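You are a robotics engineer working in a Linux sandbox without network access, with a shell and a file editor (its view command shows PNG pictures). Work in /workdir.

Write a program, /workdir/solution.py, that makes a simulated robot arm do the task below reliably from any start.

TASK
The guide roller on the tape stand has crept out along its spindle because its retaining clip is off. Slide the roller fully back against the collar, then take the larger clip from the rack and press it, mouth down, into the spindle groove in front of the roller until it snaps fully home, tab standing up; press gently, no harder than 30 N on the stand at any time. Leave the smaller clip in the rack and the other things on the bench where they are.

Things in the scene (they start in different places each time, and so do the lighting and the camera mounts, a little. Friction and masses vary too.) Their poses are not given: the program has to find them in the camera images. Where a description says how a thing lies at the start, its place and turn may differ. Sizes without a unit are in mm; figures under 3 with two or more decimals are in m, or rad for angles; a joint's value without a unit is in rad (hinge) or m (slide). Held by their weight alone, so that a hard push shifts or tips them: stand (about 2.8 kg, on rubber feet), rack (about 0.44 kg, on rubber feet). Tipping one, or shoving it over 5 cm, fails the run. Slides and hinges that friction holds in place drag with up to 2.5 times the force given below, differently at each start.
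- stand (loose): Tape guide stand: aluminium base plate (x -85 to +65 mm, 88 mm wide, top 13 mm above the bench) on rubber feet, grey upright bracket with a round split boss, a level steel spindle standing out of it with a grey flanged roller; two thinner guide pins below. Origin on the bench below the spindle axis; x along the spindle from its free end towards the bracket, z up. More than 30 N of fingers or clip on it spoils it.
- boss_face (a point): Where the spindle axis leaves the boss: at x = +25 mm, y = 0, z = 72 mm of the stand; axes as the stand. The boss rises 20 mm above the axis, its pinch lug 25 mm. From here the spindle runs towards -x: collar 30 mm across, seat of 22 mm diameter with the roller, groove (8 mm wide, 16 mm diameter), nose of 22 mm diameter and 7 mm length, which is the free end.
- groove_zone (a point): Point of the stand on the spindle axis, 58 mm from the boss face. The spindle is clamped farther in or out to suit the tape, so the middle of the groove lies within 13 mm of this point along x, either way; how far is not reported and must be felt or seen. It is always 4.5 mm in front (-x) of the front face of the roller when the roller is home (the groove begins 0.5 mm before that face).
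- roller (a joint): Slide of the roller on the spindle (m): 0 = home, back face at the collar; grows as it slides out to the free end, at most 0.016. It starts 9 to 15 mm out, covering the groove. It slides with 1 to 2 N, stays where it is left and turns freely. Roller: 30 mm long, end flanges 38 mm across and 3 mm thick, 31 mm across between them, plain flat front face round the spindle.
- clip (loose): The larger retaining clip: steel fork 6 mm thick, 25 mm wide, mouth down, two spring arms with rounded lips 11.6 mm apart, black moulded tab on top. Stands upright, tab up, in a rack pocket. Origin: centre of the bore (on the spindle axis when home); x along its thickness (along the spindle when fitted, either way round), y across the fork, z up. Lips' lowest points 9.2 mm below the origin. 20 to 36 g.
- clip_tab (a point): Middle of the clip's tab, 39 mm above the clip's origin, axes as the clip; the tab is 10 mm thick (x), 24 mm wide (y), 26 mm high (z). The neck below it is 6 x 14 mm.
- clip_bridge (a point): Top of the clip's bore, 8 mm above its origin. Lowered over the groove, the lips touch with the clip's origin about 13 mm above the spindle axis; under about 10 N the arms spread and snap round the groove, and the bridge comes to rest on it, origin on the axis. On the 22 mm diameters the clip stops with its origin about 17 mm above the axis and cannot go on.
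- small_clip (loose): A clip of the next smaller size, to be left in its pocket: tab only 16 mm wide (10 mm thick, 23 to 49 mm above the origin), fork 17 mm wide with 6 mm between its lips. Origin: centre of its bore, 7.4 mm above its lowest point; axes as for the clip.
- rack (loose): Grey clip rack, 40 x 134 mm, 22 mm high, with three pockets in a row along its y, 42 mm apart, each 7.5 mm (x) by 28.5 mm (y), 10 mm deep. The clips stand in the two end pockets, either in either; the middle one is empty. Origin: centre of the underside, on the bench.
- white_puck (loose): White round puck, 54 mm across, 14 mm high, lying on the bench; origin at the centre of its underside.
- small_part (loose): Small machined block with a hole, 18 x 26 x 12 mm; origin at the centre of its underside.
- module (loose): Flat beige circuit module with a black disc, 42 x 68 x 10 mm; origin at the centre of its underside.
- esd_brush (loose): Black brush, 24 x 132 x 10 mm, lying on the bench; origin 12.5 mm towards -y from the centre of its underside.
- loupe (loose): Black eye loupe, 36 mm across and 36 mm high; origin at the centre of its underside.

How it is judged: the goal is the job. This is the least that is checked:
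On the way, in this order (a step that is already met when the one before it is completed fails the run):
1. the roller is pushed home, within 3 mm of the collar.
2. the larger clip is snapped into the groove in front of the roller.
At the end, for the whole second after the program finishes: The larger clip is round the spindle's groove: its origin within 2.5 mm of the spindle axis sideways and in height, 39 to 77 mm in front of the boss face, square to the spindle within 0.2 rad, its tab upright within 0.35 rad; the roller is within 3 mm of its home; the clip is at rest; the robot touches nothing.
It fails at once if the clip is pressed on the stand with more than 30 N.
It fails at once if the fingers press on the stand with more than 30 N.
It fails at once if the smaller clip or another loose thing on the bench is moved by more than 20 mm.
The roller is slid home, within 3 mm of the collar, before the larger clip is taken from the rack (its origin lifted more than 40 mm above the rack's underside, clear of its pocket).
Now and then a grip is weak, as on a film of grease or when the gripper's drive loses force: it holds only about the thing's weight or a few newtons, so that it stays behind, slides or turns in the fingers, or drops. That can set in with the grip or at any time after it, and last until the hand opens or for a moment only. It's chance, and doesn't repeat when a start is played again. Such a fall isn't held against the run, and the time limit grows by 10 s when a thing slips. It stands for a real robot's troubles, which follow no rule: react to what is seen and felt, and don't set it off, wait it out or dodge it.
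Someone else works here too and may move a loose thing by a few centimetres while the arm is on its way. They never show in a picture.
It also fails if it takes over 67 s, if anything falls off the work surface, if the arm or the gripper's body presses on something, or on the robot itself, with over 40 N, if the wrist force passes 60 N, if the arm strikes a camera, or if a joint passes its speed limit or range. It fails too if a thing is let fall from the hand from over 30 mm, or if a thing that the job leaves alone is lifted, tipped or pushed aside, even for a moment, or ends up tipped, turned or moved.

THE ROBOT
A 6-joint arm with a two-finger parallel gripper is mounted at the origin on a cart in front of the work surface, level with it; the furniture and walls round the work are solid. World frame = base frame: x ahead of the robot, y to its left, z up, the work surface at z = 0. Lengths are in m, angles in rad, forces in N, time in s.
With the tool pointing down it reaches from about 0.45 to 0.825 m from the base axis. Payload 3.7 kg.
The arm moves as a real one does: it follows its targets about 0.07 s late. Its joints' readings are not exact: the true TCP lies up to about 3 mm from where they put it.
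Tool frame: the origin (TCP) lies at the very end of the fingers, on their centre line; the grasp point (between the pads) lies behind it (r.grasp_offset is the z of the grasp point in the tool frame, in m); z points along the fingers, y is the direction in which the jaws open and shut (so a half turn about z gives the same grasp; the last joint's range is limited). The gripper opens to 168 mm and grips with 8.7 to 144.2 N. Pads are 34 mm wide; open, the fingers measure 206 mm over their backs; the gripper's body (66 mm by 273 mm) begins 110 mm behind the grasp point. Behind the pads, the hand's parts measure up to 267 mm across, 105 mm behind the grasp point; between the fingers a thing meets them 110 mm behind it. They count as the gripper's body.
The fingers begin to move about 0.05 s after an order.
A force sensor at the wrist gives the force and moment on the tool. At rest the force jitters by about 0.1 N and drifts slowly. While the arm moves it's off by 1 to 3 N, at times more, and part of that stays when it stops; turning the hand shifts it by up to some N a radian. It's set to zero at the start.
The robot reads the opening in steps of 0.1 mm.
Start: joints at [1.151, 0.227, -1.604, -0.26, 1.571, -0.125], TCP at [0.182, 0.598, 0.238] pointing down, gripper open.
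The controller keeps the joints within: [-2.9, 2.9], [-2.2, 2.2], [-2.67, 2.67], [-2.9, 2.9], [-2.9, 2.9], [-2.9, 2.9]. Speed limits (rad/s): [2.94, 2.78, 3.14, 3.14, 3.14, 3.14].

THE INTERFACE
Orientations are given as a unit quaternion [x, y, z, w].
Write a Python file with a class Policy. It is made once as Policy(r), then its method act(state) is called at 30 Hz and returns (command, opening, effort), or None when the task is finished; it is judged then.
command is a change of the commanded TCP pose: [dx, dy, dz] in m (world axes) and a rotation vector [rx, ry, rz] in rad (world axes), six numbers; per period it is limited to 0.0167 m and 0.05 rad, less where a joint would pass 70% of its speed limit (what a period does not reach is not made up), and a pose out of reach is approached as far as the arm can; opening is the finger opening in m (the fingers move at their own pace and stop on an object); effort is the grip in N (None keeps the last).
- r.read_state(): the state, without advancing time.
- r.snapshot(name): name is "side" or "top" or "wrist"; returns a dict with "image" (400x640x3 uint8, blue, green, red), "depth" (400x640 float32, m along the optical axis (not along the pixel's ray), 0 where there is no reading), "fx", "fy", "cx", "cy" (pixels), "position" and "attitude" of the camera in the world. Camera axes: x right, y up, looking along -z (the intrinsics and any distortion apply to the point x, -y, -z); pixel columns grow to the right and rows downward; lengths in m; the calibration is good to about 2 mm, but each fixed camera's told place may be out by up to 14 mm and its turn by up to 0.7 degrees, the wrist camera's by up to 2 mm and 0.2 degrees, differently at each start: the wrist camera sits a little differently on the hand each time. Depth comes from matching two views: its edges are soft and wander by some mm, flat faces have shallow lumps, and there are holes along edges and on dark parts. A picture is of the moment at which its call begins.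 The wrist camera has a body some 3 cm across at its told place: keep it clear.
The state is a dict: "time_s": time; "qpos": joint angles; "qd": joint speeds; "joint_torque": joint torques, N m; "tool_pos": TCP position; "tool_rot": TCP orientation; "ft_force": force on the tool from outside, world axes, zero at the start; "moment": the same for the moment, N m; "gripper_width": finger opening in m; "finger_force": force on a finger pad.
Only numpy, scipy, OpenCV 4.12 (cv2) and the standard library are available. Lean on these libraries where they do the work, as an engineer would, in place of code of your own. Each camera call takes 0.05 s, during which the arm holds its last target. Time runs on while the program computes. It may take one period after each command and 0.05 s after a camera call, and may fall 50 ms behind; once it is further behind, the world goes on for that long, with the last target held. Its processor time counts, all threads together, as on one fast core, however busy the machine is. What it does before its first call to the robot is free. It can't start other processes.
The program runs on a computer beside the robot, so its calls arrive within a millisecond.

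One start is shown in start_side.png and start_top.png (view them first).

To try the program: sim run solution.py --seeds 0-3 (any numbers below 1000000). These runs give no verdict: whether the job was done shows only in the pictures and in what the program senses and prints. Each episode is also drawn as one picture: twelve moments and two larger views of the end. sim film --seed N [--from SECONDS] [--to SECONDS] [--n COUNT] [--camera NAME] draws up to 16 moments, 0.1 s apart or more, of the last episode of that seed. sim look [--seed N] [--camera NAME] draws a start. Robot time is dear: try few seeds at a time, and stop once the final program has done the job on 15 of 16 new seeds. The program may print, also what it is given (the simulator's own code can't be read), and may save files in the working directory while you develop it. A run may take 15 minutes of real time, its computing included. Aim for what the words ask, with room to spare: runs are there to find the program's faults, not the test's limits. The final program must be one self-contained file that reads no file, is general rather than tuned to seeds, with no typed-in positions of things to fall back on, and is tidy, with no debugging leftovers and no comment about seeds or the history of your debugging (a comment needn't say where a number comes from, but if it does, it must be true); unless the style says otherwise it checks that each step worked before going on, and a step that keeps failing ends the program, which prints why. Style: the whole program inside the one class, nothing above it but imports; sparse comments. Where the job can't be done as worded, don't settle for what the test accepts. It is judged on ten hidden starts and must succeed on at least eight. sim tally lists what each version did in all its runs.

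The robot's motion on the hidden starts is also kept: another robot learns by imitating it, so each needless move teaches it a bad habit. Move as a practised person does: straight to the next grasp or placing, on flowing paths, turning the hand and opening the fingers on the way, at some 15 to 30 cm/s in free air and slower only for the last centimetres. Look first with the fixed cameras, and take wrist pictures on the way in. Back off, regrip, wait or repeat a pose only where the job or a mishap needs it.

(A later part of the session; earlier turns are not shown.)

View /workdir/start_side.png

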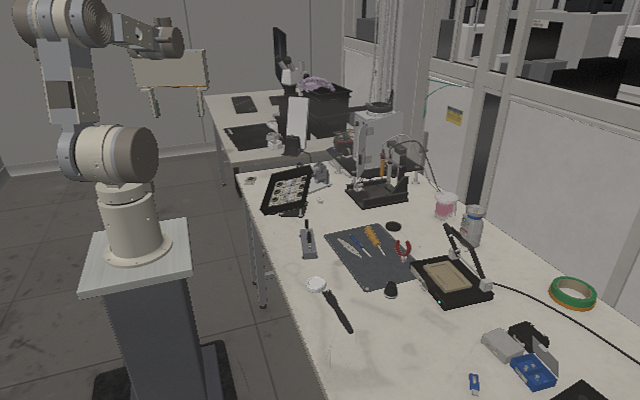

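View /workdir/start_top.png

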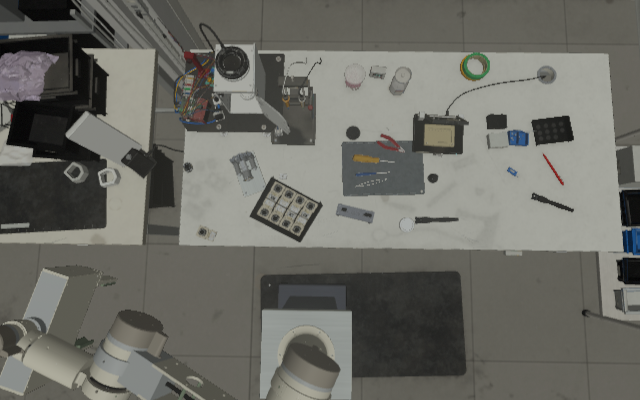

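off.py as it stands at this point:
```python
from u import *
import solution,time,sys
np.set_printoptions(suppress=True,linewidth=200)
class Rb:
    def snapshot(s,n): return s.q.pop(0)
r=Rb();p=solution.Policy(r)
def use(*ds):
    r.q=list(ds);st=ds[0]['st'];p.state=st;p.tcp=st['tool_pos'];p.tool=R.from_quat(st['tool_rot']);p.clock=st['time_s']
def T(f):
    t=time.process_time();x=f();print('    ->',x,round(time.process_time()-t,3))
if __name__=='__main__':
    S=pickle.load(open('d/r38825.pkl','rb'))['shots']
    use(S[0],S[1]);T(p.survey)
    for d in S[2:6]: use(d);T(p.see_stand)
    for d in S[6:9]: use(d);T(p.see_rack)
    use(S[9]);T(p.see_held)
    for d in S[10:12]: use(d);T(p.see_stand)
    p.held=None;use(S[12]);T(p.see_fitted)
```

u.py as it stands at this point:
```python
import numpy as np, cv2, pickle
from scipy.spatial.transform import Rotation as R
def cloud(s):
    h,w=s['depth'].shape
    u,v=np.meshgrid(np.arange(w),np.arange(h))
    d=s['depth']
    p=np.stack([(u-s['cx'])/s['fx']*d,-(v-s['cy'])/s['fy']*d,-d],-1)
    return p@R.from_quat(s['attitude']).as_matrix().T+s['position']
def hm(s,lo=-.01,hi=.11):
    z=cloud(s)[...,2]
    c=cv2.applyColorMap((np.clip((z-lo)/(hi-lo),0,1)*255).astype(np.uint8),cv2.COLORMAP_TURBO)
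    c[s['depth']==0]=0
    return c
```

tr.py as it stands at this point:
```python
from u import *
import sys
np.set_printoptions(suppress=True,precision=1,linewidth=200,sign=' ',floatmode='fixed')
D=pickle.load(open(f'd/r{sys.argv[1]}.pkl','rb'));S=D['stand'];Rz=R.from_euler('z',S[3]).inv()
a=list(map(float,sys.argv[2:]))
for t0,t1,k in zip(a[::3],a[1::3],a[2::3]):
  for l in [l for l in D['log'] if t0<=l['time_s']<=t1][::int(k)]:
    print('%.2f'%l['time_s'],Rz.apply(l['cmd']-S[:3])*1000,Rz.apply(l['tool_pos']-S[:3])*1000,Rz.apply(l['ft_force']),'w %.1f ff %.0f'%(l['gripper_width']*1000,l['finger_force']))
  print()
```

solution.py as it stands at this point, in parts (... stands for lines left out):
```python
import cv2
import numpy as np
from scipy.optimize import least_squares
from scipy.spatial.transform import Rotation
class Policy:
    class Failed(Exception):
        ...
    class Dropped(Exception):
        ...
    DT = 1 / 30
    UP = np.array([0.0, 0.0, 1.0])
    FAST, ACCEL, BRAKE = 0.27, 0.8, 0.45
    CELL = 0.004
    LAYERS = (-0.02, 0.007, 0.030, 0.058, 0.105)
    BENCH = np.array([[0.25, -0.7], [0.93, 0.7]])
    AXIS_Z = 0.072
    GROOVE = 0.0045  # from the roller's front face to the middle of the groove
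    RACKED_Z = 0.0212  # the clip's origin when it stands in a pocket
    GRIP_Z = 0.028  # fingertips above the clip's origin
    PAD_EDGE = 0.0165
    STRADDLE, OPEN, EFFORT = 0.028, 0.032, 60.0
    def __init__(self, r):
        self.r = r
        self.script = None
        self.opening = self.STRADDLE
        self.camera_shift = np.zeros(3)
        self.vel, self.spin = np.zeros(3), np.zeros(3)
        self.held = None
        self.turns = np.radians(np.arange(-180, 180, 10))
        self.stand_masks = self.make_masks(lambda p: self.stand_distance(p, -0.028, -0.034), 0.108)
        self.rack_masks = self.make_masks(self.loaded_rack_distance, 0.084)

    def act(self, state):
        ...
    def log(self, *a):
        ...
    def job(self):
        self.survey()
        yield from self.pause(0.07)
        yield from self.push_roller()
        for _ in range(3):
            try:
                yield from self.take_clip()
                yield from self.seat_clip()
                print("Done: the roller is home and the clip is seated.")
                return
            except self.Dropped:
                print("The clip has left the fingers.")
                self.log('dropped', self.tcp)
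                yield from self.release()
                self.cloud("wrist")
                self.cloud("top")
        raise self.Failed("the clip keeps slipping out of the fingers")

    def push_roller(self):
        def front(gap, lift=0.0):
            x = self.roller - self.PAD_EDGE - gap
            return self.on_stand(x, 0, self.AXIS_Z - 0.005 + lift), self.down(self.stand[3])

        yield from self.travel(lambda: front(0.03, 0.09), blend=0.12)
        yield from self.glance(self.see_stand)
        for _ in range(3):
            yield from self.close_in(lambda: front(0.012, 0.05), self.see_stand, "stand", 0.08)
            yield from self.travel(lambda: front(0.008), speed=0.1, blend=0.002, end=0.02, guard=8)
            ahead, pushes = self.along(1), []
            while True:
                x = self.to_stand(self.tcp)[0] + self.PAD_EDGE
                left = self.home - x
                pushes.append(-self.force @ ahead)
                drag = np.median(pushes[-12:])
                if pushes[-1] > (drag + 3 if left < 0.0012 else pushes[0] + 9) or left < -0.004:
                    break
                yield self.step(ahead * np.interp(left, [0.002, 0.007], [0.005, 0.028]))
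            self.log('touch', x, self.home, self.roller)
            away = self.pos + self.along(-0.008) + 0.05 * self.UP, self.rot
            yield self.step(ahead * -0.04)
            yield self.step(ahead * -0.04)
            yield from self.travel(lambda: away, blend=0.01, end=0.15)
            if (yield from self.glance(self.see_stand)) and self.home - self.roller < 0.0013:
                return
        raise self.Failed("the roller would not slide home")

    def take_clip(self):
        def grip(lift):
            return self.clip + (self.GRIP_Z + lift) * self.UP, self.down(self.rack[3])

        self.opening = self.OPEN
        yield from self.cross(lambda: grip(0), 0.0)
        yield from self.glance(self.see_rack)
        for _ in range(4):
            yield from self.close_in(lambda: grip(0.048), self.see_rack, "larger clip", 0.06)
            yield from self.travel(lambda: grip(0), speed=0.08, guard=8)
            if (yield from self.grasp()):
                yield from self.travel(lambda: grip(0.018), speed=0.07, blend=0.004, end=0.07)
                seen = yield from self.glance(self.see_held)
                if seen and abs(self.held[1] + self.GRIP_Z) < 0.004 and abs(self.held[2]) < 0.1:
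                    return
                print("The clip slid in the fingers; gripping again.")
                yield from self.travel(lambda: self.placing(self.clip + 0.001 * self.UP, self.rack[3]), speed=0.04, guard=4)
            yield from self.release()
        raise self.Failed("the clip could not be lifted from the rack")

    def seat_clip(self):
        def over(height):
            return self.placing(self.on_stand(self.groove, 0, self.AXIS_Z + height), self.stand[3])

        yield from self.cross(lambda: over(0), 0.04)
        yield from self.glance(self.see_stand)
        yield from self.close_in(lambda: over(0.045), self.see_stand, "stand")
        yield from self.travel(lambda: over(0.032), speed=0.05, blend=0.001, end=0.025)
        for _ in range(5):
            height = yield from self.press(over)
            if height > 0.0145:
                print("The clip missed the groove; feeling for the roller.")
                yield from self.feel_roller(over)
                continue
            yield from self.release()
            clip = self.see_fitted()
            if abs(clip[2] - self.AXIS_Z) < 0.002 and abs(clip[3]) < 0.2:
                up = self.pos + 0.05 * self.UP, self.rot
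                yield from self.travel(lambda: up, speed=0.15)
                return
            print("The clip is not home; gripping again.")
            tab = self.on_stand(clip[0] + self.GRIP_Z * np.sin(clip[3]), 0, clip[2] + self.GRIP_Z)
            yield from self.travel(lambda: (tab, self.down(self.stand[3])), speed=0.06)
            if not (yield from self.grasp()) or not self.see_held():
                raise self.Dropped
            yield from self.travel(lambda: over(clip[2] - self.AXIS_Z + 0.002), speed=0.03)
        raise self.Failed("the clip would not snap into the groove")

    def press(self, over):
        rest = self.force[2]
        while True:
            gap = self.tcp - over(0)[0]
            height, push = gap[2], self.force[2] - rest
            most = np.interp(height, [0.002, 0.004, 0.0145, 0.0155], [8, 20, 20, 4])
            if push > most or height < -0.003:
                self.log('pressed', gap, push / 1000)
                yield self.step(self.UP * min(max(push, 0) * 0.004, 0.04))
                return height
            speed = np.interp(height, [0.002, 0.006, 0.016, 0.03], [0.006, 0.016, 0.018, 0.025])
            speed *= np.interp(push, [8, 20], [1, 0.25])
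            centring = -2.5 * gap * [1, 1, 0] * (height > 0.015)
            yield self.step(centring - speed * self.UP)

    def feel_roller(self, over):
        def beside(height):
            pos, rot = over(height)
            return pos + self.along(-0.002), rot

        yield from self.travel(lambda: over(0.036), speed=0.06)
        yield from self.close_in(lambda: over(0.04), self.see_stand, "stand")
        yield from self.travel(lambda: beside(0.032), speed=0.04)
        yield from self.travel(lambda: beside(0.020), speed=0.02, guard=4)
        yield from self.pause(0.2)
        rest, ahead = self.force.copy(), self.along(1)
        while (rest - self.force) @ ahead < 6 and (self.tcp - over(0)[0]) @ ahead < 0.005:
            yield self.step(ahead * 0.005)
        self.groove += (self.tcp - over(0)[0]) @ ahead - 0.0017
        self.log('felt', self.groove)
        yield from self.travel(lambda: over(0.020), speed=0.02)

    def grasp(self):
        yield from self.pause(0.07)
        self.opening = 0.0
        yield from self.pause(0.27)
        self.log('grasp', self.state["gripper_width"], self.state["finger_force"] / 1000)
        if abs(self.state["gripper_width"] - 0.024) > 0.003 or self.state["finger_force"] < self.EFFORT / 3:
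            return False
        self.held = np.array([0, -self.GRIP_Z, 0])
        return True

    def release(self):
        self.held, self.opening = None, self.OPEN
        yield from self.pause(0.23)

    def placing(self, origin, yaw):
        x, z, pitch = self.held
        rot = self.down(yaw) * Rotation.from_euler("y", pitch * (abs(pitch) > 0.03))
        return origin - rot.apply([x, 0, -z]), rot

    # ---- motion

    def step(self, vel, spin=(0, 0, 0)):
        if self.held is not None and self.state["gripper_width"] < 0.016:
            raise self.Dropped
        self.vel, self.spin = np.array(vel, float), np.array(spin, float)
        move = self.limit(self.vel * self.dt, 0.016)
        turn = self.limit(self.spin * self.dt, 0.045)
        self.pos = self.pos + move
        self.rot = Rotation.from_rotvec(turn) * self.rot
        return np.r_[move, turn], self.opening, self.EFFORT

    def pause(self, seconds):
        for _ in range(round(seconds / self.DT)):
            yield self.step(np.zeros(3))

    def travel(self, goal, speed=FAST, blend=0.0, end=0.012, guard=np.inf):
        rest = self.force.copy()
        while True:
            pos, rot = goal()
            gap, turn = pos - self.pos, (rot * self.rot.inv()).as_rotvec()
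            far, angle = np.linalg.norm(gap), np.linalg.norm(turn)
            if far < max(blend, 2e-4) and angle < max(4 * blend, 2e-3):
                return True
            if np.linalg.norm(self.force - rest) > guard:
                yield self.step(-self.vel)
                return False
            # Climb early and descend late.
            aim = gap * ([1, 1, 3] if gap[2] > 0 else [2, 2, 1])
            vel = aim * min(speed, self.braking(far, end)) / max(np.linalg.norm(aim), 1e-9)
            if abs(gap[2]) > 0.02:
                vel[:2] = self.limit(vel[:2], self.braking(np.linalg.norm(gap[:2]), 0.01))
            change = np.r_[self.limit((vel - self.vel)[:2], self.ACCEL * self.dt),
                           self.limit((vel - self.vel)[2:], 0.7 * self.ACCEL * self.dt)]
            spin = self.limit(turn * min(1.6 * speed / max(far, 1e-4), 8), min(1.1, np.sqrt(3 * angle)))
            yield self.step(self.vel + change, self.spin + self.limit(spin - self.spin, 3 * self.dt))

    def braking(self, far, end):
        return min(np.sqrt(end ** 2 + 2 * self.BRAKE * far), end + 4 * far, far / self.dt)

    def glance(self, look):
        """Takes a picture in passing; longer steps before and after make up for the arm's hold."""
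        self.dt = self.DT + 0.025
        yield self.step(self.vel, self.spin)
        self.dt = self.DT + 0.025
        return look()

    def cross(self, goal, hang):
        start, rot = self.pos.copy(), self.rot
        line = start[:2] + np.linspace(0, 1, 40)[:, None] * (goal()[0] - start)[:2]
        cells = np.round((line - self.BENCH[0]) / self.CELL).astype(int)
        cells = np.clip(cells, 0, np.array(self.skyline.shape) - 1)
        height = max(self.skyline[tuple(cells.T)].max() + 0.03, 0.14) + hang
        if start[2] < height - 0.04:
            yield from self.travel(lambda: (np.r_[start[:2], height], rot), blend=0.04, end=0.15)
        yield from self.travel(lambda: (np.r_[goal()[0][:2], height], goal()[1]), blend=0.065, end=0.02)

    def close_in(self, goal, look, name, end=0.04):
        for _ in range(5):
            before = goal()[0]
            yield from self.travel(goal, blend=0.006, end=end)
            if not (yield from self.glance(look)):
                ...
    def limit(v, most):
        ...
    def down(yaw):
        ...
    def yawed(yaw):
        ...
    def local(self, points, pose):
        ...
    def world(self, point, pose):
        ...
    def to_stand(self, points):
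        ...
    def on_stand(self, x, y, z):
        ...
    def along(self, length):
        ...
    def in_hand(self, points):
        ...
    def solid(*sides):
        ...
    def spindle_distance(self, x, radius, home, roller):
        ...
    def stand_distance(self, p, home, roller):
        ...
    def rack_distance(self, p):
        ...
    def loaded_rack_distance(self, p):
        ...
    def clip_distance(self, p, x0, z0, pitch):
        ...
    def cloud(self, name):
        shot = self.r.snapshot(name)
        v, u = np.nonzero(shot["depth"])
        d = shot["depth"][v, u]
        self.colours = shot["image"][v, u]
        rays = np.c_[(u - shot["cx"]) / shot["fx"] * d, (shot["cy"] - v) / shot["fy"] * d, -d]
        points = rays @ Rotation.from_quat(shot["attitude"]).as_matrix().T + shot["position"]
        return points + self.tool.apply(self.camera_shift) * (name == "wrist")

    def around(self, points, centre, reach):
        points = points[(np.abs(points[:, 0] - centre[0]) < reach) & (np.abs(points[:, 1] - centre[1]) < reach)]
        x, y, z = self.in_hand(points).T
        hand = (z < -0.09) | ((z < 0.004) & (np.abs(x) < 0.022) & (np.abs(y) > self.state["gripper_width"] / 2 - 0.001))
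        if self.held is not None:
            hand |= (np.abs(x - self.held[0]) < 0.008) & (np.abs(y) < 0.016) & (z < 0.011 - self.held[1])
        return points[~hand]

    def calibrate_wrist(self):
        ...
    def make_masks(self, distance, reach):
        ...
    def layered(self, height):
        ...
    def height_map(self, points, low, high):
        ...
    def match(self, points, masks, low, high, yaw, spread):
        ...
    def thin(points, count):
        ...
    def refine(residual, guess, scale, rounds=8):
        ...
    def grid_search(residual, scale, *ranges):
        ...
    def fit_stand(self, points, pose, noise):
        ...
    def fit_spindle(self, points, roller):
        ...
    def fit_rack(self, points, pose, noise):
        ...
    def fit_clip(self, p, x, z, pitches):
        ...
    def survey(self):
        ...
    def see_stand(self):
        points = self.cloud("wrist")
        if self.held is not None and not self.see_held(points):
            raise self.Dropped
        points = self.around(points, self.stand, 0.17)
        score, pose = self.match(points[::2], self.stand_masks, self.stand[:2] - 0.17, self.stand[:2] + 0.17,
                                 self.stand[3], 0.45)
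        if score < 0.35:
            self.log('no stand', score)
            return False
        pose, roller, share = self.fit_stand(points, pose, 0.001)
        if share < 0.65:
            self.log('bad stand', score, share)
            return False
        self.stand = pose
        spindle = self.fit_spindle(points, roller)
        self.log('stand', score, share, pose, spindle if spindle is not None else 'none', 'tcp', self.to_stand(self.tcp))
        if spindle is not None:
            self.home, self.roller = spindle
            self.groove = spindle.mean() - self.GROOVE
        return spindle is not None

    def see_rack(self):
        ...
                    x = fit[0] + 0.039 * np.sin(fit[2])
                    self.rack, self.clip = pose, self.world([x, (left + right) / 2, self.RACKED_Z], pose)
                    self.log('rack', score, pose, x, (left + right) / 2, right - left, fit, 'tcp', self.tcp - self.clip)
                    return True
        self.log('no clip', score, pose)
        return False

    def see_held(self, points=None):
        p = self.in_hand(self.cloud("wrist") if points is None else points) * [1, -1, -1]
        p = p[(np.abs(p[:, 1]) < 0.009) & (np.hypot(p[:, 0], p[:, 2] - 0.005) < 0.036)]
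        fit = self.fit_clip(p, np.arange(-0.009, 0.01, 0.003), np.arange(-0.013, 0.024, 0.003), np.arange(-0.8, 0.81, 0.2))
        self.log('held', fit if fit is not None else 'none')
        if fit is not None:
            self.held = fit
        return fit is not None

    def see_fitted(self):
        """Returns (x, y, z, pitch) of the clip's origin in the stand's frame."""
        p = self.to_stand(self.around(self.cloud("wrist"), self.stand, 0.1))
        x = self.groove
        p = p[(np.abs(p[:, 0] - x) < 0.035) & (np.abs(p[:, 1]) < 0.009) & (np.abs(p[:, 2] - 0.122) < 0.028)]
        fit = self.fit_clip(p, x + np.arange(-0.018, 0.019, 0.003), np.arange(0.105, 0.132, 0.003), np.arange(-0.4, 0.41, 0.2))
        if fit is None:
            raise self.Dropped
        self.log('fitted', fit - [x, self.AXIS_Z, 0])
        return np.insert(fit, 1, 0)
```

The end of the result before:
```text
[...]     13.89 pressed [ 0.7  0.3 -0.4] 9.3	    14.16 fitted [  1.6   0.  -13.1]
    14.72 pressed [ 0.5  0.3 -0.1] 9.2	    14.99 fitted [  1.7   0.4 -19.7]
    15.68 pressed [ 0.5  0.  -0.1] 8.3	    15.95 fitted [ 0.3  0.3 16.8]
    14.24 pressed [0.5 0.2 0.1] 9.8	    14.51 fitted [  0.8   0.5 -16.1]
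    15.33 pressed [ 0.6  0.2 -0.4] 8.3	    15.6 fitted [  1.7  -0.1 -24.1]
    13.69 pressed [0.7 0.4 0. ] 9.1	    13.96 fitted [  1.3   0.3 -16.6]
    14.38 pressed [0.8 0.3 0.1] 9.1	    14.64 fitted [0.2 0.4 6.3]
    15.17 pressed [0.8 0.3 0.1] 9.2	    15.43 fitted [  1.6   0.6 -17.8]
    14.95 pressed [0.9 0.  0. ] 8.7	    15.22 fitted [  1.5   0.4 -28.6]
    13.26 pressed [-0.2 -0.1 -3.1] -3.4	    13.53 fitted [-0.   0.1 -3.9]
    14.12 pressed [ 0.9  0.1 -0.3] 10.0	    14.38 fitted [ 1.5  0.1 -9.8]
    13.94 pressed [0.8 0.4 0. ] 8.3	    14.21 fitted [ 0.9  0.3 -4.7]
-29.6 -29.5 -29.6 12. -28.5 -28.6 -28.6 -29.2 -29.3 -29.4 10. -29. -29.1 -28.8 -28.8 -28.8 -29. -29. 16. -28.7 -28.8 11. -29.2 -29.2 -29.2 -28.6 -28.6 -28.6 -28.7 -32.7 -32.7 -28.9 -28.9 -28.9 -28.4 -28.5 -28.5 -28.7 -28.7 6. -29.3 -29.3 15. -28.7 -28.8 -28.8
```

```bash
cd /workdir; for s in 12 22 25; do grep -A22 "^seed $s: ran" o1.txt | grep -e held -e pressed -e fitted -e grasp; done; python3 tr.py 36994 8.6 9.3 3 12.6 14.7 2 | cut -c1-120;  python3 tr.py 37302 8.2 8.6 3 11.5 13.3 3;python3 tr.py 38983 8.9 9.2 1
```

```text
    8.72 grasp 23.5 60.0
    9.02 held [  0.6 -29.6 -16.2]
    11.23 held [  0.6 -29.5 -11.9]
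    11.75 held [  0.8 -29.6 -20.2]
    14.6 pressed [-0.  -0.  -3.1] -2.5
    14.87 fitted [ -0.    0.1 -11.8]
    8.62 grasp 23.5 60.0
    8.93 held [ -0.7 -28.7  11.5]
    11.34 held [ -0.7 -32.7   5.7]
    11.82 held [ -0.7 -32.7   9.9]
    14.38 pressed [0.8 0.3 0.1] 9.1
    14.64 fitted [0.2 0.4 6.3]
    7.94 grasp 23.5 60.0
    8.24 held [ -0.5 -28.7   6.2]
    9.96 held [ -0.5 -28.7   7.4]
    10.47 held [ -0.7 -28.7   6. ]
    13.26 pressed [-0.2 -0.1 -3.1] -3.4
    13.53 fitted [-0.   0.1 -3.9]
8.62 [-163.4 -465.7   49.7] [-163.0 -465.4   50.8] [ 0.1  0.3 -0.0] w 23.5 ff 60
8.72 [-163.4 -465.7   50.3] [-163.0 -465.4   50.8] [ 0.0  0.4  0.1] w 23.5 ff 60
8.82 [-163.4 -465.7   55.8] [-163.3 -465.1   50.9] [ 0.6  0.1 -0.1] w 23.9 ff 19
8.92 [-163.4 -465.7   62.8] [-165.1 -463.7   53.7] [-1.0 -0.1 -2.4] w 24.0 ff 6
9.02 [-163.4 -465.7   75.2] [-163.7 -464.9   63.3] [ 0.8 -0.1  0.4] w 24.0 ff 6
9.17 [-163.4 -465.7   89.2] [-163.3 -465.2   76.1] [ 0.2 -0.1 -2.8] w 24.0 ff 6
9.27 [-163.4 -465.7  108.8] [-164.4 -464.3   88.5] [ 0.5  0.7 -2.4] w 24.0 ff 6

12.60 [-26.5  -0.4 121.0] [-26.3   0.1 124.1] [-0.3  0.6  0.1] w 24.0 ff 6
12.67 [-26.5  -0.4 119.6] [-26.3   0.1 122.6] [ 0.0  0.5 -0.1] w 24.0 ff 6
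12.73 [-26.5  -0.4 118.3] [-26.3   0.0 121.2] [-0.2  0.5 -0.1] w 24.0 ff 6
12.80 [-26.5  -0.4 117.0] [-26.3   0.0 119.8] [-0.3  0.3  0.0] w 24.0 ff 6
12.87 [-26.5  -0.4 115.7] [-26.3   0.0 118.5] [ 0.1  0.3  0.1] w 24.0 ff 6
12.93 [-26.5  -0.4 114.5] [-26.3   0.0 117.2] [-0.1  0.5 -0.1] w 24.0 ff 6
13.00 [-26.5  -0.4 113.4] [-26.3   0.0 116.0] [ 0.0  0.3 -0.2] w 24.0 ff 6
13.07 [-26.5  -0.4 112.2] [-26.3   0.0 114.8] [ 0.2  0.5 -0.2] w 24.0 ff 6
13.13 [-26.5  -0.4 111.0] [-26.2   0.0 113.7] [-0.1  0.6  0.7] w 24.0 ff 6
13.20 [-26.5  -0.4 109.9] [-26.1   0.0 112.6] [-0.0  0.2  0.9] w 24.0 ff 6
13.27 [-26.5  -0.4 108.8] [-26.2   0.0 111.5] [-0.1  0.2  0.8] w 24.0 ff 6
13.33 [-26.5  -0.4 107.7] [-26.2   0.0 110.3] [-0.3  0.0  3.1] w 23.5 ff 60
13.40 [-26.5  -0.4 106.6] [-25.8   0.1 109.6] [-1.9 -0.2  7.2] w 23.5 ff 60
13.47 [-26.5  -0.4 105.5] [-25.7   0.2 108.8] [-3.0 -0.5  7.8] w 23.5 ff 60
13.53 [-26.5  -0.4 104.4] [-25.7   0.2 107.7] [-2.5 -0.6  6.8] w 23.5 ff 60
13.60 [-26.5  -0.4 103.5] [-25.8   0.1 106.5] [-1.8 -0.3  5.4] w 23.5 ff 60
13.67 [-26.5  -0.4 102.7] [-25.9   0.1 105.3] [-1.2 -0.4  3.5] w 23.5 ff 60
13.73 [-26.5  -0.4 102.2] [-26.1   0.0 104.1] [-0.1 -0.1  1.8] w 23.5 ff 60
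13.80 [-26.5  -0.4 101.8] [-26.4  -0.0 103.2] [ 0.0  0.5  0.2] w 23.5 ff 60
13.87 [-26.5  -0.4 101.4] [-26.6  -0.1 102.4] [ 0.2  0.6 -0.7] w 23.5 ff 60
13.93 [-26.5  -0.4 101.0] [-26.6  -0.1 102.0] [-0.0  0.8 -1.2] w 23.5 ff 60
14.00 [-26.5  -0.4 100.6] [-26.6  -0.1 101.7] [ 0.4  0.6 -2.0] w 23.5 ff 60
14.07 [-26.5  -0.4 100.2] [-26.5  -0.0 101.4] [-0.2  0.8 -2.2] w 23.5 ff 60
14.13 [-26.5  -0.4  99.8] [-26.5  -0.1 101.1] [ 0.4  0.1 -2.5] w 23.5 ff 60
14.20 [-26.5  -0.4  99.4] [-26.5  -0.0 100.7] [ 0.3  0.4 -2.7] w 23.5 ff 60
14.27 [-26.5  -0.4  99.0] [-26.5  -0.0 100.3] [-0.0  0.3 -2.8] w 23.5 ff 60
14.33 [-26.5  -0.4  98.6] [-26.4  -0.0  99.9] [-0.3  0.5 -2.8] w 23.5 ff 60
14.40 [-26.5  -0.4  98.2] [-26.4  -0.0  99.5] [-0.2  0.2 -2.9] w 23.5 ff 60
14.47 [-26.5  -0.4  97.8] [-26.4  -0.0  99.2] [-0.0  0.3 -2.7] w 23.5 ff 60
14.53 [-26.5  -0.4  97.4] [-26.3  -0.0  98.8] [ 0.0  0.2 -2.7] w 23.5 ff 60
14.60 [-26.5  -0.4  97.2] [-26.3  -0.0  98.5] [-0.2  0.2 -2.5] w 23.5 ff 60
14.67 [-26.5  -0.4  97.2] [-26.3   0.0  98.1] [ 0.1  0.2 -2.5] w 23.5 ff 60

8.21 [-128.4 -343.2   68.6] [-129.6 -342.0   59.1] [-0.1  0.1 -0.3] w 23.5 ff 60
8.36 [-128.4 -343.2   83.3] [-128.0 -342.9   72.3] [ 1.2 -0.6 -0.2] w 24.0 ff 5
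8.46 [-128.4 -343.2  101.0] [-130.2 -341.7   81.7] [-0.7  0.2 -2.6] w 24.0 ff 5
8.56 [-128.4 -343.2  124.4] [-130.0 -341.8   99.7] [ 0.2  0.5 -2.6] w 24.0 ff 5

11.53 [-25.5  -0.4 116.0] [-25.3   0.1 118.8] [-0.1 -0.2  0.0] w 24.0 ff 5
11.62 [-25.5  -0.4 114.2] [-25.3   0.1 116.9] [ 0.0  0.2  0.2] w 24.0 ff 5
11.72 [-25.5  -0.4 112.4] [-25.3   0.1 115.0] [ 0.1  0.1  0.1] w 24.0 ff 5
11.82 [-25.5  -0.4 110.7] [-25.2   0.0 113.3] [ 0.2  1.0  0.8] w 24.0 ff 5
11.93 [-25.5  -0.4 108.9] [-25.1   0.0 111.7] [ 0.1  0.7  0.6] w 24.0 ff 5
12.03 [-25.5  -0.4 107.3] [-25.2   0.0 109.9] [-0.0  0.9  0.4] w 24.0 ff 5
12.12 [-25.5  -0.4 105.6] [-25.2   0.0 108.2] [-0.2  1.2  0.6] w 24.0 ff 5
12.22 [-25.5  -0.4 104.0] [-24.9   0.1 106.8] [-0.6  0.3  5.4] w 23.4 ff 60
12.32 [-25.5  -0.4 102.6] [-24.5   0.1 105.7] [-0.9 -0.0  6.2] w 23.4 ff 60
12.43 [-25.5  -0.4 101.5] [-24.6   0.1 104.1] [-0.6  0.0  5.0] w 23.4 ff 60
12.53 [-25.5  -0.4 100.8] [-24.8   0.0 102.8] [ 0.6  0.6  4.0] w 23.4 ff 60
12.62 [-25.5  -0.4 100.2] [-25.2  -0.0 101.7] [ 0.1  0.6  1.8] w 23.4 ff 60
12.72 [-25.5  -0.4  99.6] [-25.5  -0.1 100.8] [-0.4  1.1  0.6] w 23.4 ff 60
12.82 [-25.5  -0.4  99.0] [-25.5  -0.1 100.2] [ 0.5  1.0 -0.4] w 23.4 ff 60
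12.93 [-25.5  -0.4  98.4] [-25.5  -0.1  99.5] [-0.3  1.1 -1.4] w 23.4 ff 60
13.03 [-25.5  -0.4  97.8] [-25.5  -0.1  99.0] [ 0.1  0.7 -2.3] w 23.4 ff 60
13.12 [-25.5  -0.4  97.2] [-25.5  -0.1  98.4] [ 0.2  0.9 -2.9] w 23.4 ff 60
13.22 [-25.5  -0.4  96.6] [-25.5  -0.1  97.8] [ 0.0  1.1 -2.9] w 23.4 ff 60

8.93 [-258.2 -495.0   75.0] [-258.3 -493.9   63.0] [ 0.9 -0.2 -0.1] w 23.5 ff 60
9.01 [-258.2 -495.0   79.1] [-257.4 -495.2   71.2] [ 0.9 -0.5  1.6] w 23.8 ff 25
9.04 [-258.2 -495.0   83.7] [-257.4 -495.2   73.6] [ 0.6 -0.7 -0.4] w 24.0 ff 8
9.07 [-258.2 -495.0   89.0] [-258.0 -494.3   75.8] [ 0.0  0.2 -2.7] w 24.0 ff 3
9.11 [-258.2 -495.0   94.9] [-258.5 -493.6   79.0] [-0.2  0.2 -2.6] w 24.0 ff 2
9.14 [-258.2 -495.0  101.5] [-258.7 -493.3   83.2] [ 0.4  1.2 -2.2] w 23.4 ff 60
9.18 [-258.2 -495.0  108.6] [-258.8 -493.2   88.3] [ 0.5  1.5 -2.3] w 23.4 ff 60
```

```bash
cd /workdir; cat solution.py wrap.txt > exp.py; cat >> exp.py <<'E'
_W=Policy
class Policy(_W):
    def log(s,*a): pass
    def job(s):
        s.survey()
        yield from s.pause(.07)
        grip=lambda l:(s.clip+(s.GRIP_Z+l)*s.UP,s.down(s.rack[3]))
        s.opening=s.OPEN
        yield from s.cross(lambda:grip(0),0.03)
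        yield from s.glance(s.see_rack)
        yield from s.close_in(lambda:grip(.048),s.see_rack,'c')
        yield from s.travel(lambda:grip(0),speed=.08)
        for e in (8.7,):
            s.EFFORT=e
            for w in (25,24.2,24,23.9,23.8,23.6,23.3,23,22,20,23.8,24):
                s.opening=w/1000
                f=[]
                for i in range(8):
                    yield from s.pause(1/30); f.append(s.state['finger_force'])
                print(e,w,s.state['gripper_width'],np.round(f,2))
E
sim run exp.py --seeds 13
```

```text
seed 13: ran (13.01 s, 0.56 s of it while the program computed)
  peaks (forces smoothed over 0.04 s; joint_speed as a share of its limit): {'wrist_N': 5.23, 'joint_speed': 0.71}
  printed:
    8.7 25 0.025070000000000002 [0.   0.   0.   0.   0.   0.02 0.02 0.02]
    8.7 24.2 0.024307000000000002 [0.02 0.02 0.02 1.46 3.16 3.66 3.8  3.84]
    8.7 24 0.024198 [3.85 5.57 7.11 7.56 7.69 7.73 7.74 7.75]
    8.7 23.9 0.024198 [7.75 8.63 8.7  8.7  8.7  8.7  8.7  8.7 ]
    8.7 23.8 0.024198 [8.7 8.7 8.7 8.7 8.7 8.7 8.7 8.7]
    8.7 23.6 0.024198 [8.7 8.7 8.7 8.7 8.7 8.7 8.7 8.7]
    8.7 23.3 0.024198 [8.7 8.7 8.7 8.7 8.7 8.7 8.7 8.7]
    8.7 23 0.024198 [8.7 8.7 8.7 8.7 8.7 8.7 8.7 8.7]
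    8.7 22 0.024198 [8.7 8.7 8.7 8.7 8.7 8.7 8.7 8.7]
    8.7 20 0.024198 [8.7 8.7 8.7 8.7 8.7 8.7 8.7 8.7]
    8.7 23.8 0.024198 [8.7 8.7 8.7 8.7 8.7 8.7 8.7 8.7]
    8.7 24 0.024198 [8.7  8.27 7.9  7.79 7.76 7.75 7.75 7.75]
    saved 39363
seed 13 drawn, picture: /workdir/pics/film_40_13.png
1 run
```

```bash
cd /workdir; python3 - <<'E'
s=open('solution.py').read()
def rep(a,b,n=1):
    global s
    assert s.count(a)>=1,a
    s=s.replace(a,b)
def cut(a,b,new):
    global s
    i=s.index(a);j=s.index(b,i) if b else len(s)
    s=s[:i]+new+s[j:]
rep("        self.held = None\n        self.turns","        self.held = None  # (x, z, pitch) of the clip in the hand, z up\n        self.pinch = None\n        self.turns")
cut("        for _ in range(3):\n            try:","    def push_roller",'''        fetch = self.take_clip
        for _ in range(4):
            try:
                yield from fetch()
                yield from self.seat_clip()
                print("Done: the roller is home and the clip is seated.")
                return
            except self.Dropped:
                print("The clip has left the fingers; looking for it.")
                self.log('dropped', self.tcp)
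                fetch = self.recover_clip
        raise self.Failed("the clip keeps slipping out of the fingers")

''')
cut("    def take_clip","    def placing",'''    def take_clip(self):
        def grip(lift):
            return self.clip + (self.GRIP_Z + lift) * self.UP, self.down(self.rack[3])

        self.opening = self.OPEN
        yield from self.cross(lambda: grip(0))
        yield from self.glance(self.see_rack)
        yield from self.close_in(lambda: grip(0.048), self.see_rack, "larger clip", 0.06)
        for _ in range(4):
            yield from self.travel(lambda: grip(0), speed=0.08, guard=8)
            if (yield from self.grasp()) and (yield from self.draw_out(grip(0)[0][2])):
                yield from self.carry()
                return
            print("The grip is weak; gripping again.")
            yield from self.release()
            if not self.see_rack():
                raise self.Dropped
        raise self.Failed("the clip could not be lifted from the rack")

    def draw_out(self, bottom):
        """Starts the lift; a grip that fails while the clip is still deep in its pocket is given up."""
        while self.tcp[2] < bottom + 0.005:
            if self.weak():
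                yield self.step((bottom - self.pos[2]) / self.dt * self.UP)
                yield from self.pause(0.2)
                return False
            yield self.step(min(self.vel[2] + 0.01, 0.04) * self.UP)
        return True

    def carry(self):
        yield from self.cross(lambda: self.over(0), 0.012 - self.held[1])
        yield from self.glance(self.see_stand)
        yield from self.close_in(lambda: self.over(0.045), self.see_stand, "stand")
        yield from self.travel(lambda: self.over(0.032), speed=0.05, blend=0.001, end=0.025)

    def seat_clip(self):
        for _ in range(6):
            if self.held is not None:
                if (yield from self.press()) > 0.0145:
                    print("The clip missed the groove; feeling for the roller.")
                    yield from self.feel_roller()
                    continue
                yield from self.release()
            clip = self.see_fitted()
            if clip is None:
                raise self.Dropped
            x, z, pitch = clip
            if abs(z - self.AXIS_Z) < 0.0018 and abs(pitch) < 0.15:
                clear = self.pos + 0.05 * self.UP, self.rot
                yield from self.travel(lambda: clear, speed=0.15)
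                return
            print("The clip is not home; gripping again.")
            tab = self.on_stand(x + 0.039 * np.sin(pitch), 0, z + self.GRIP_Z), self.down(self.stand[3])
            yield from self.travel(lambda: tab, speed=0.06, guard=6)
            if (yield from self.grasp()) and self.see_held():
                yield from self.travel(lambda: self.over(z - self.AXIS_Z + 0.002), speed=0.03, guard=10)
            else:
                yield from self.release()
        raise self.Failed("the clip would not snap into the groove")

    def press(self):
        """Presses the clip down; returns how far above the spindle's axis it stopped."""
        rest = self.force[2]
        while True:
            gap = self.tcp - self.over(0)[0]
            height, push = gap[2], self.force[2] - rest
            most = np.interp(height, [0.002, 0.004, 0.0145, 0.0155], [8, 20, 20, 4])
            if push > most or height < -0.003 or (self.weak() and height < 0.012):
                self.log('pressed', gap, push / 1000)
                yield self.step(self.UP * np.clip(push * 0.004, 0, 0.04))
                return height
            speed = np.interp(height, [0.002, 0.006, 0.016, 0.03], [0.006, 0.016, 0.018, 0.025])
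            speed *= np.interp(push, [8, 20], [1, 0.25])
            centring = -2.5 * gap * [1, 1, 0] * (height > 0.015)
            yield self.step(centring - speed * self.UP)

    def feel_roller(self):
        yield from self.close_in(lambda: self.over(0.04), self.see_stand, "stand")
        self.groove = self.roller - self.GROOVE - 0.002
        yield from self.travel(lambda: self.over(0.032), speed=0.04)
        yield from self.travel(lambda: self.over(0.020), speed=0.02, guard=4)
        yield from self.pause(0.2)
        rest, ahead = self.force.copy(), self.along(1)
        face = lambda: self.groove + (self.tcp - self.over(0)[0]) @ ahead + 0.003
        while (rest - self.force) @ ahead < 6.5 and face() < self.home + 0.003:
            yield self.step(ahead * 0.005)
        self.groove = face() - self.GROOVE - 0.0003
        yield self.step(ahead * -0.04)
        self.log('felt', self.groove, self.home)
        yield from self.travel(lambda: self.over(0.020), speed=0.02)
        self.see_held()

    def recover_clip(self):
        self.held, self.pinch, self.opening = None, None, 0.04
        spot = self.pos.copy()
        hand = self.down(np.arctan2(spot[1], spot[0]))
        if spot[2] < 0.15:
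            yield from self.travel(lambda: (np.r_[spot[:2], 0.16], self.rot), blend=0.02, end=0.1)
        for back in (0.05, 0.12, -0.03):
            view = np.r_[spot[:2] * (1 - back / np.linalg.norm(spot[:2])), max(spot[2], 0.18)]
            yield from self.travel(lambda: (view, hand), blend=0.003)
            yield from self.pause(0.15)
            if np.linalg.norm(spot[:2] - self.clip[:2]) < 0.06 and self.see_rack():
                return (yield from self.take_clip())
            if np.linalg.norm(spot[:2] - self.stand[:2]) < 0.08 and self.see_fitted() is not None:
                return
            if self.see_fallen(spot):
                yield from self.pick_up()
                return (yield from self.carry())
        raise self.Failed("the clip fell where it cannot be seen or gripped")

    def pick_up(self):
        """Pinches the end of a lying clip's tab so lightly that the clip swings upright as it is lifted."""
        def grip(lift):
            return self.fallen[:3] + lift * self.UP, self.down(self.fallen[3])

        yield from self.cross(lambda: grip(0))
        yield from self.travel(lambda: grip(0.09), blend=0.004)
        self.see_fallen(self.fallen)
        yield from self.travel(lambda: grip(0.02), speed=0.12, blend=0.002, end=0.02, guard=8)
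        yield from self.travel(lambda: grip(0), speed=0.025, guard=4)
        if not (yield from self.grasp()):
            raise self.Dropped
        self.opening, self.pinch = self.state["gripper_width"], 0.8
        yield from self.pause(0.5)
        yield from self.travel(lambda: grip(0.062), speed=0.04)
        for _ in range(10):
            yield from self.pause(0.3)
            self.log('pinch', self.state["finger_force"])
            if self.see_held() and abs(self.held[2]) < 0.35:
                self.opening, self.pinch = 0.0, None
                yield from self.pause(0.2)
                return
            self.pinch *= 0.8
        raise self.Dropped

    def grasp(self):
        yield from self.pause(0.07)
        self.opening = 0.0
        yield from self.pause(0.27)
        if np.linalg.norm(self.tcp - self.pos) > 0.005:
            self.pos = self.tcp.copy()  # the arm was at the end of its reach
        self.log('grasp', self.state["gripper_width"], self.state["finger_force"] / 1000)
        if abs(self.state["gripper_width"] - 0.024) > 0.003 or self.weak():
            return False
        self.held = np.array([0, -self.GRIP_Z, 0])
        return True

    def weak(self):
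        return self.state["finger_force"] < self.EFFORT / 2

    def release(self):
        self.held, self.opening = None, self.OPEN
        yield from self.pause(0.23)

''')
cut("    def placing","    # ---- motion",'''    def over(self, height):
        """The hand's pose that holds the clip upright at this height above the groove."""
        x, z, pitch = self.held
        rot = self.down(self.stand[3]) * Rotation.from_euler("y", pitch * (abs(pitch) > 0.03))
        return self.on_stand(self.groove, 0, self.AXIS_Z + height) - rot.apply([x, 0, -z]), rot

''')
rep('''            raise self.Dropped
        self.vel, self.spin =''','''            raise self.Dropped
        if self.pinch is not None:
            self.opening += 1.2e-5 * (self.state["finger_force"] - self.pinch)
        self.vel, self.spin =''')
rep("def cross(self, goal, hang):","def cross(self, goal, hang=0.0):")
rep("hand |= (np.abs(x - self.held[0]) < 0.008) & (np.abs(y) < 0.016) & (z < 0.011 - self.held[1])",
    "hand |= (np.abs(y) < 0.016) & (self.clip_distance(np.c_[x, y, -z], *self.held) < 0.004)")
rep('''        if self.held is not None and not self.see_held(points):
            raise self.Dropped
''','''        if self.held is not None:
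            self.see_held(points)
''')
cut("    def see_held","",'''    def see_held(self, points=None):
        p = self.in_hand(self.cloud("wrist") if points is None else points) * [1, -1, -1]
        p = p[(np.abs(p[:, 1]) < 0.009) & (np.hypot(p[:, 0], p[:, 2]) < 0.042)]
        fit = self.fit_clip(p, np.arange(-0.024, 0.025, 0.004), np.arange(-0.012, 0.025, 0.004), np.arange(-0.9, 0.91, 0.3))
        self.log('held', fit if fit is not None else 'none')
        if fit is not None:
            self.held = fit
        return fit is not None

    def see_fitted(self):
        """Returns (x, z, pitch) of a clip standing on the spindle, in the stand's frame."""
        p = self.to_stand(self.around(self.cloud("wrist"), self.stand, 0.1))
        x = self.groove
        p = p[(np.abs(p[:, 0] - x) < 0.035) & (np.abs(p[:, 1]) < 0.009) & (np.abs(p[:, 2] - 0.122) < 0.028)]
        fit = self.fit_clip(p, x + np.arange(-0.018, 0.019, 0.003), np.arange(0.105, 0.132, 0.003), np.arange(-0.4, 0.41, 0.2))
        self.log('fitted', fit - [x, self.AXIS_Z, 0] if fit is not None else 'none')
        return fit

    def see_fallen(self, spot):
        """Looks for the dark square of a lying clip's tab, with the neck on one side and room for the fingers."""
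        points = self.cloud("wrist")
        dark = self.colours.max(1) < 0.36 * np.median(self.colours[np.abs(points[:, 2]) < 0.004].max(1))
        dark &= (np.abs(points[:, 2] - 0.023) < 0.018) & (np.linalg.norm(points[:, :2] - spot[:2], axis=1) < 0.2)
        count, labels = cv2.connectedComponents(cv2.morphologyEx(self.picture(dark), cv2.MORPH_OPEN, np.ones((3, 3))))
        labels = labels[self.pixels]
        for label in np.flatnonzero(np.bincount(labels, minlength=count) > 150):
            tab = points[labels == label]
            if label == 0 or np.ptp(tab[:, :2], axis=0).max() > 0.05:
                continue
            mid = np.median(tab, axis=0)
            face = self.refine(lambda v: (tab - mid) @ [v[0], v[1], -1] + v[2], [0, 0, 0], 0.0005, 15)
            below = lambda q: (q - mid) @ [face[0], face[1], -1] + face[2]
            centre, size, angle = cv2.minAreaRect(tab[np.abs(below(tab)) < 0.002, :2].astype(np.float32))
            self.log('tab?', centre, size, face)
            if min(size) < 0.019 or max(size) > 0.031:
                continue
            near = self.around(points, centre, 0.07)

            def neck(yaw):
                x, y, _ = self.local(near, np.r_[centre, 0, yaw]).T
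                strip = (np.abs(x - 0.021) < 0.005) & (np.abs(y) < 0.005)
                return np.sum(np.abs(below(near[strip]) - 0.003) < 0.0025) / max(strip.sum(), 1)

            yaw = max(np.radians(angle) + np.arange(4) * np.pi / 2, key=neck)
            end = self.world([-0.009, 0, 0], np.r_[centre, 0, yaw])
            level = below(end)
            tip = np.r_[self.world([-0.003 - self.PAD_EDGE, 0, 0], np.r_[centre, 0, yaw])[:2], level - 0.008]
            x, y, z = self.local(near, np.r_[tip, yaw]).T
            blocked = np.sum((np.abs(x) < 0.018) & (np.abs(np.abs(y) - 0.029) < 0.010) & (z > 0.002))
            self.log('fallen', neck(yaw), tip, yaw, blocked / 1000)
            if neck(yaw) > 0.6 and blocked < 30:
                outward = np.arctan2(tip[1], tip[0])
                self.fallen = np.r_[tip, outward + (yaw - outward + np.pi / 2) % np.pi - np.pi / 2]
                return True
        return False

    def picture(self, mask):
        image = np.zeros(self.size, np.uint8)
        image[self.pixels] = mask
        return cv2.morphologyEx(image, cv2.MORPH_CLOSE, np.ones((3, 3)))
''')
rep('''        self.colours = shot["image"][v, u]
''','''        self.colours, self.pixels, self.size = shot["image"][v, u], (v, u), shot["depth"].shape
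''')
open('solution.py','w').write(s)
E
cat > inj.txt <<'E'
_W=Policy
class Policy(_W):
    _t0=None;_o=None;_over=False
    def act(s,st):
        c=super().act(st)
        if c is None: return c
        if s._t0 is None and st['finger_force']>50 and s.opening==0: s._t0=st['time_s']
        if s._t0 is not None and not s._over:
            t=st['time_s']-s._t0
            if s.opening>0.01 or t>T0+DUR: s._over=True
            elif t>T0:
                if s._o is None: s._o=st['gripper_width']+.0002;print('inject',st['time_s'],st['tool_pos'])
                s._o+=1.2e-5*(st['finger_force']-FW)
                return c[0],(s._o if FW>0 else .026),c[2]
        return c
E
cat > inj.sh <<'E'
# seeds T0 DUR FW
(cat solution.py wrap.txt; echo "T0,DUR,FW=$2,$3,$4"; cat inj.txt) > exp.py; sim run exp.py --seeds $1 2>&1 | grep -v -e ' stand [0-9]' -e ' rack [0-9]' -e survey
E
cat > o2.py <<'E'
from off import *
import subprocess
S=pickle.load(open(sys.argv[1],'rb'))['shots']
use(S[0],S[1]);p.survey()
for d in S:
    if d['name']=='wrist' and d['st']['time_s']>float(sys.argv[2]): use(d);T(lambda:p.see_fallen(p.tcp))
E
python3 off.py | grep -e held -e fitted -e '>'; sh inj.sh 13 1.25 0.3 0
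```

```text
    -> None 1.018
    -> True 0.189
    -> True 0.193
    -> True 0.205
    -> True 0.253
    -> True 0.129
    -> True 0.128
    -> True 0.131
10.24 held [ -1.5 -31.1  14.6]
    -> True 0.108
12.26 held [ -1.4 -31.2   7.4]
    -> True 0.258
13.01 held [ -1.  -31.2  -0. ]
    -> True 0.271
17.49 fitted [0.2 0.  0.6]
    -> [-0.02377867  0.07200775  0.00058455] 0.094
seed 13: ran (14.92 s, 0.58 s of it while the program computed)
  peaks (forces smoothed over 0.04 s; joint_speed as a share of its limit): {'wrist_N': 8.28, 'joint_speed': 0.36}; upsets: ['stand was moved 32 mm at 2.1 s']
  printed:
    4.68 touch -26.0 -26.0 -38.5
    8.67 grasp 23.5 60.0
    inject 9.8333 [ 0.50829997 -0.15157329  0.2060108 ]
    The clip has left the fingers; looking for it.
    10.3 dropped [519.  -24.  208.7]
    Stopped: the clip fell where it cannot be seen or gripped
    saved 39363
seed 13 drawn, picture: /workdir/pics/film_41_13.png
1 run
```

```bash
cd /workdir; cat > sh.py <<'E'
from u import *
import sys
D=pickle.load(open(f'd/r{sys.argv[1]}.pkl','rb'))
s=[x for x in D['shots'] if x['st']['time_s']>float(sys.argv[2])][::int(sys.argv[3]) if len(sys.argv)>3 else 1][:9]
ims=[cv2.putText(x['image'].copy(),'%.2f'%x['st']['time_s'],(5,390),0,.7,(0,255,255),2) for x in s]
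while len(ims)%3: ims.append(ims[0]*0)
cv2.imwrite('a.png',np.vstack([np.hstack(ims[i:i+3]) for i in range(0,len(ims),3)]))
E
python3 sh.py 39363 10
```

View /workdir/a.png

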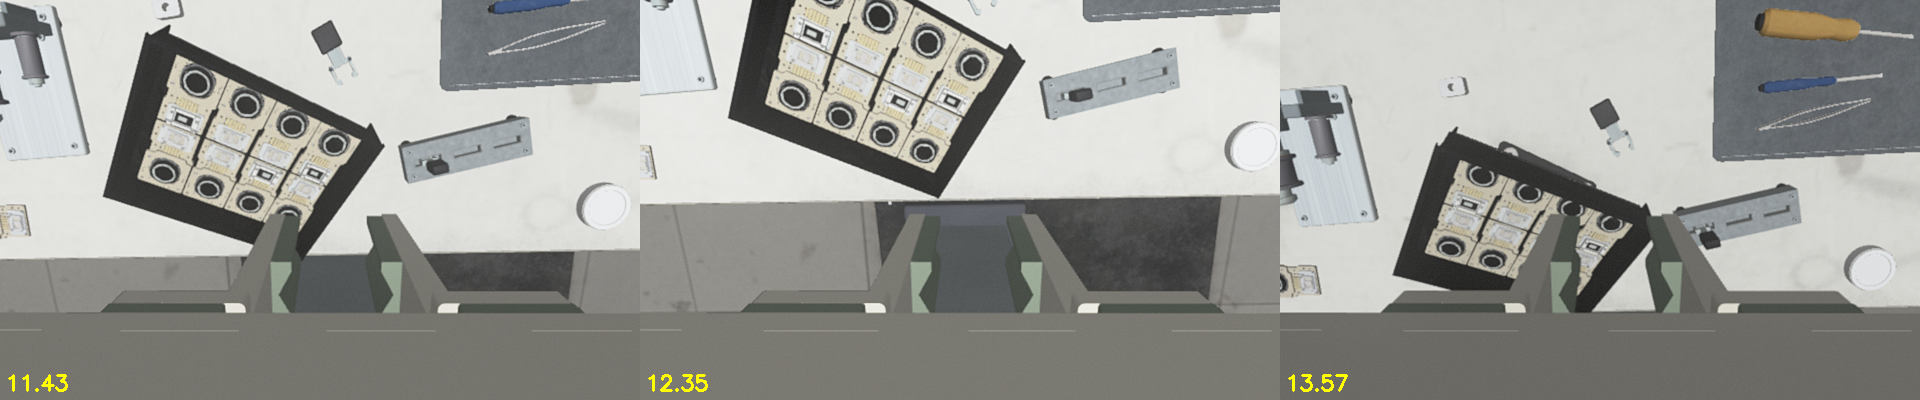

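```bash
cd /workdir; export OMP_NUM_THREADS=1 OPENBLAS_NUM_THREADS=1; python3 - <<'E'
from u import *
D=pickle.load(open('d/r39363.pkl','rb'))
d=D['shots'][-3];P=cloud(d)
print(d['image'][30:46:2,318:334:2].max(2));print((P[20:54:2,308:344:2,2]*1000).round());print(P[38,326],np.median(d['image'][abs(P[...,2])<.004].max(1)))
E
python3 o2.py d/r39363.pkl 10
```

```text
[[90 94 93 95 96 93 93 92]
 [94 93 94 91 93 95 97 94]
 [97 93 94 95 94 89 96 93]
 [91 95 95 96 95 95 95 95]
 [96 97 98 92 95 93 97 96]
 [96 94 94 94 94 97 96 95]
 [90 95 95 96 95 94 96 94]
 [78 97 96 96 98 95 99 98]]
[[ -0.  -2.  -1.  -1.  -1.  -1.  -1.  -2.  -2.  -1.   1.   8.   2.  -2.
   -2.  -3.  -1.  -1.]
 [ -1.  -1.  -3.  -2.  -2.  -3.  -2.  -2.   0.   5.  10.  11.   8.  -1.
   -0.  -2.  -2.  -0.]
 [ -1.  -3.  -2.  -2.   0.  -1.   1.   2.   7.  11.   9.  10.  11.   3.
   -2.  -1.  -1.  -3.]
 [ -1.  -2.  -1.  -1.  -2.   2.   5.  10.  10.  10.   8.   9.  10.   8.
   -0.   0.  -2.  -3.]
 [ -1.  -3.  -1.   1.   3.   8.  10.  11.  11.  10.   9.  10.   9.   9.
    3.  -0.  -0.  -2.]
 [ -1.  -0.   3.   9.  11.  10.  10.  10.  12.  10.   9.  11.  10.   8.
    6.  -1.  -1.  -2.]
 [ -2.  -1.   4.  11.  10.  11.  11.  11.  11.  10.   9.  10.   9.   8.
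   10.   2.  -1.  -2.]
 [ -1.  -1.   3.  11.  11.  10.  10.  10.   9.  10.  11.   9.  10.  10.
   10.   7.  -0.  -1.]
 [ -1.  -0.   0.   9.  10.  10.   8.  11.  12.  10.  10.   9.   8.  11.
   11.   8.   5.  -2.]
 [ -1.  -1.   0.   4.  11.  10.  10.  10.   8.  10.  11.   8.  11.   8.
    9.   9.   6.   0.]
 [ -2.  -1.  -0.  -0.   9.   9.  10.   9.   9.   8.  10.   9.   9.   9.
   10.   9.   9.   3.]
 [ -3.   0.  -0.  -2.   4.   9.   9.   8.  10.  11.   9.  11.  10.  10.
    9.   9.   9.   4.]
 [ -1.  -1.  -2.  -2.   1.   9. 426.  11.  10.  10.   9.   9.   9.  11.
    8.   9.   6.   1.]
 [ -1.  -0.  -2.  -1.   0.   5.  10.  10.  10.   9.  10.   7.   9.   9.
    8.   8.   2.  -2.]
 [ -1.  -1.  -1.  -1.  -2.   0.   8.   8.  10.  10.   9.   8.   9.   7.
    7.   7.   5.  -1.]
 [ -0.  -1.  -1.  -2.  -1.  -1.   4.   9.  10.   9.  10.   9.   8.   8.
    4.   6.   6.   1.]
 [ -1.   0.  -2.  -0.  -0.  -2.   2.   7.  11.   9.   8.   8.   5.   7.
    7.   4.   8.   5.]]
[ 0.60879456 -0.00407685  0.01003485] 226.0
0.0 survey 646.1 756.4 [614.6 343.5   0.   82.5] [ 515.1 -143.8    0.   203.4] [ 523.6 -184.9   21.2] 40.0
    -> False 0.039
    -> False 0.034
    -> False 0.039
```

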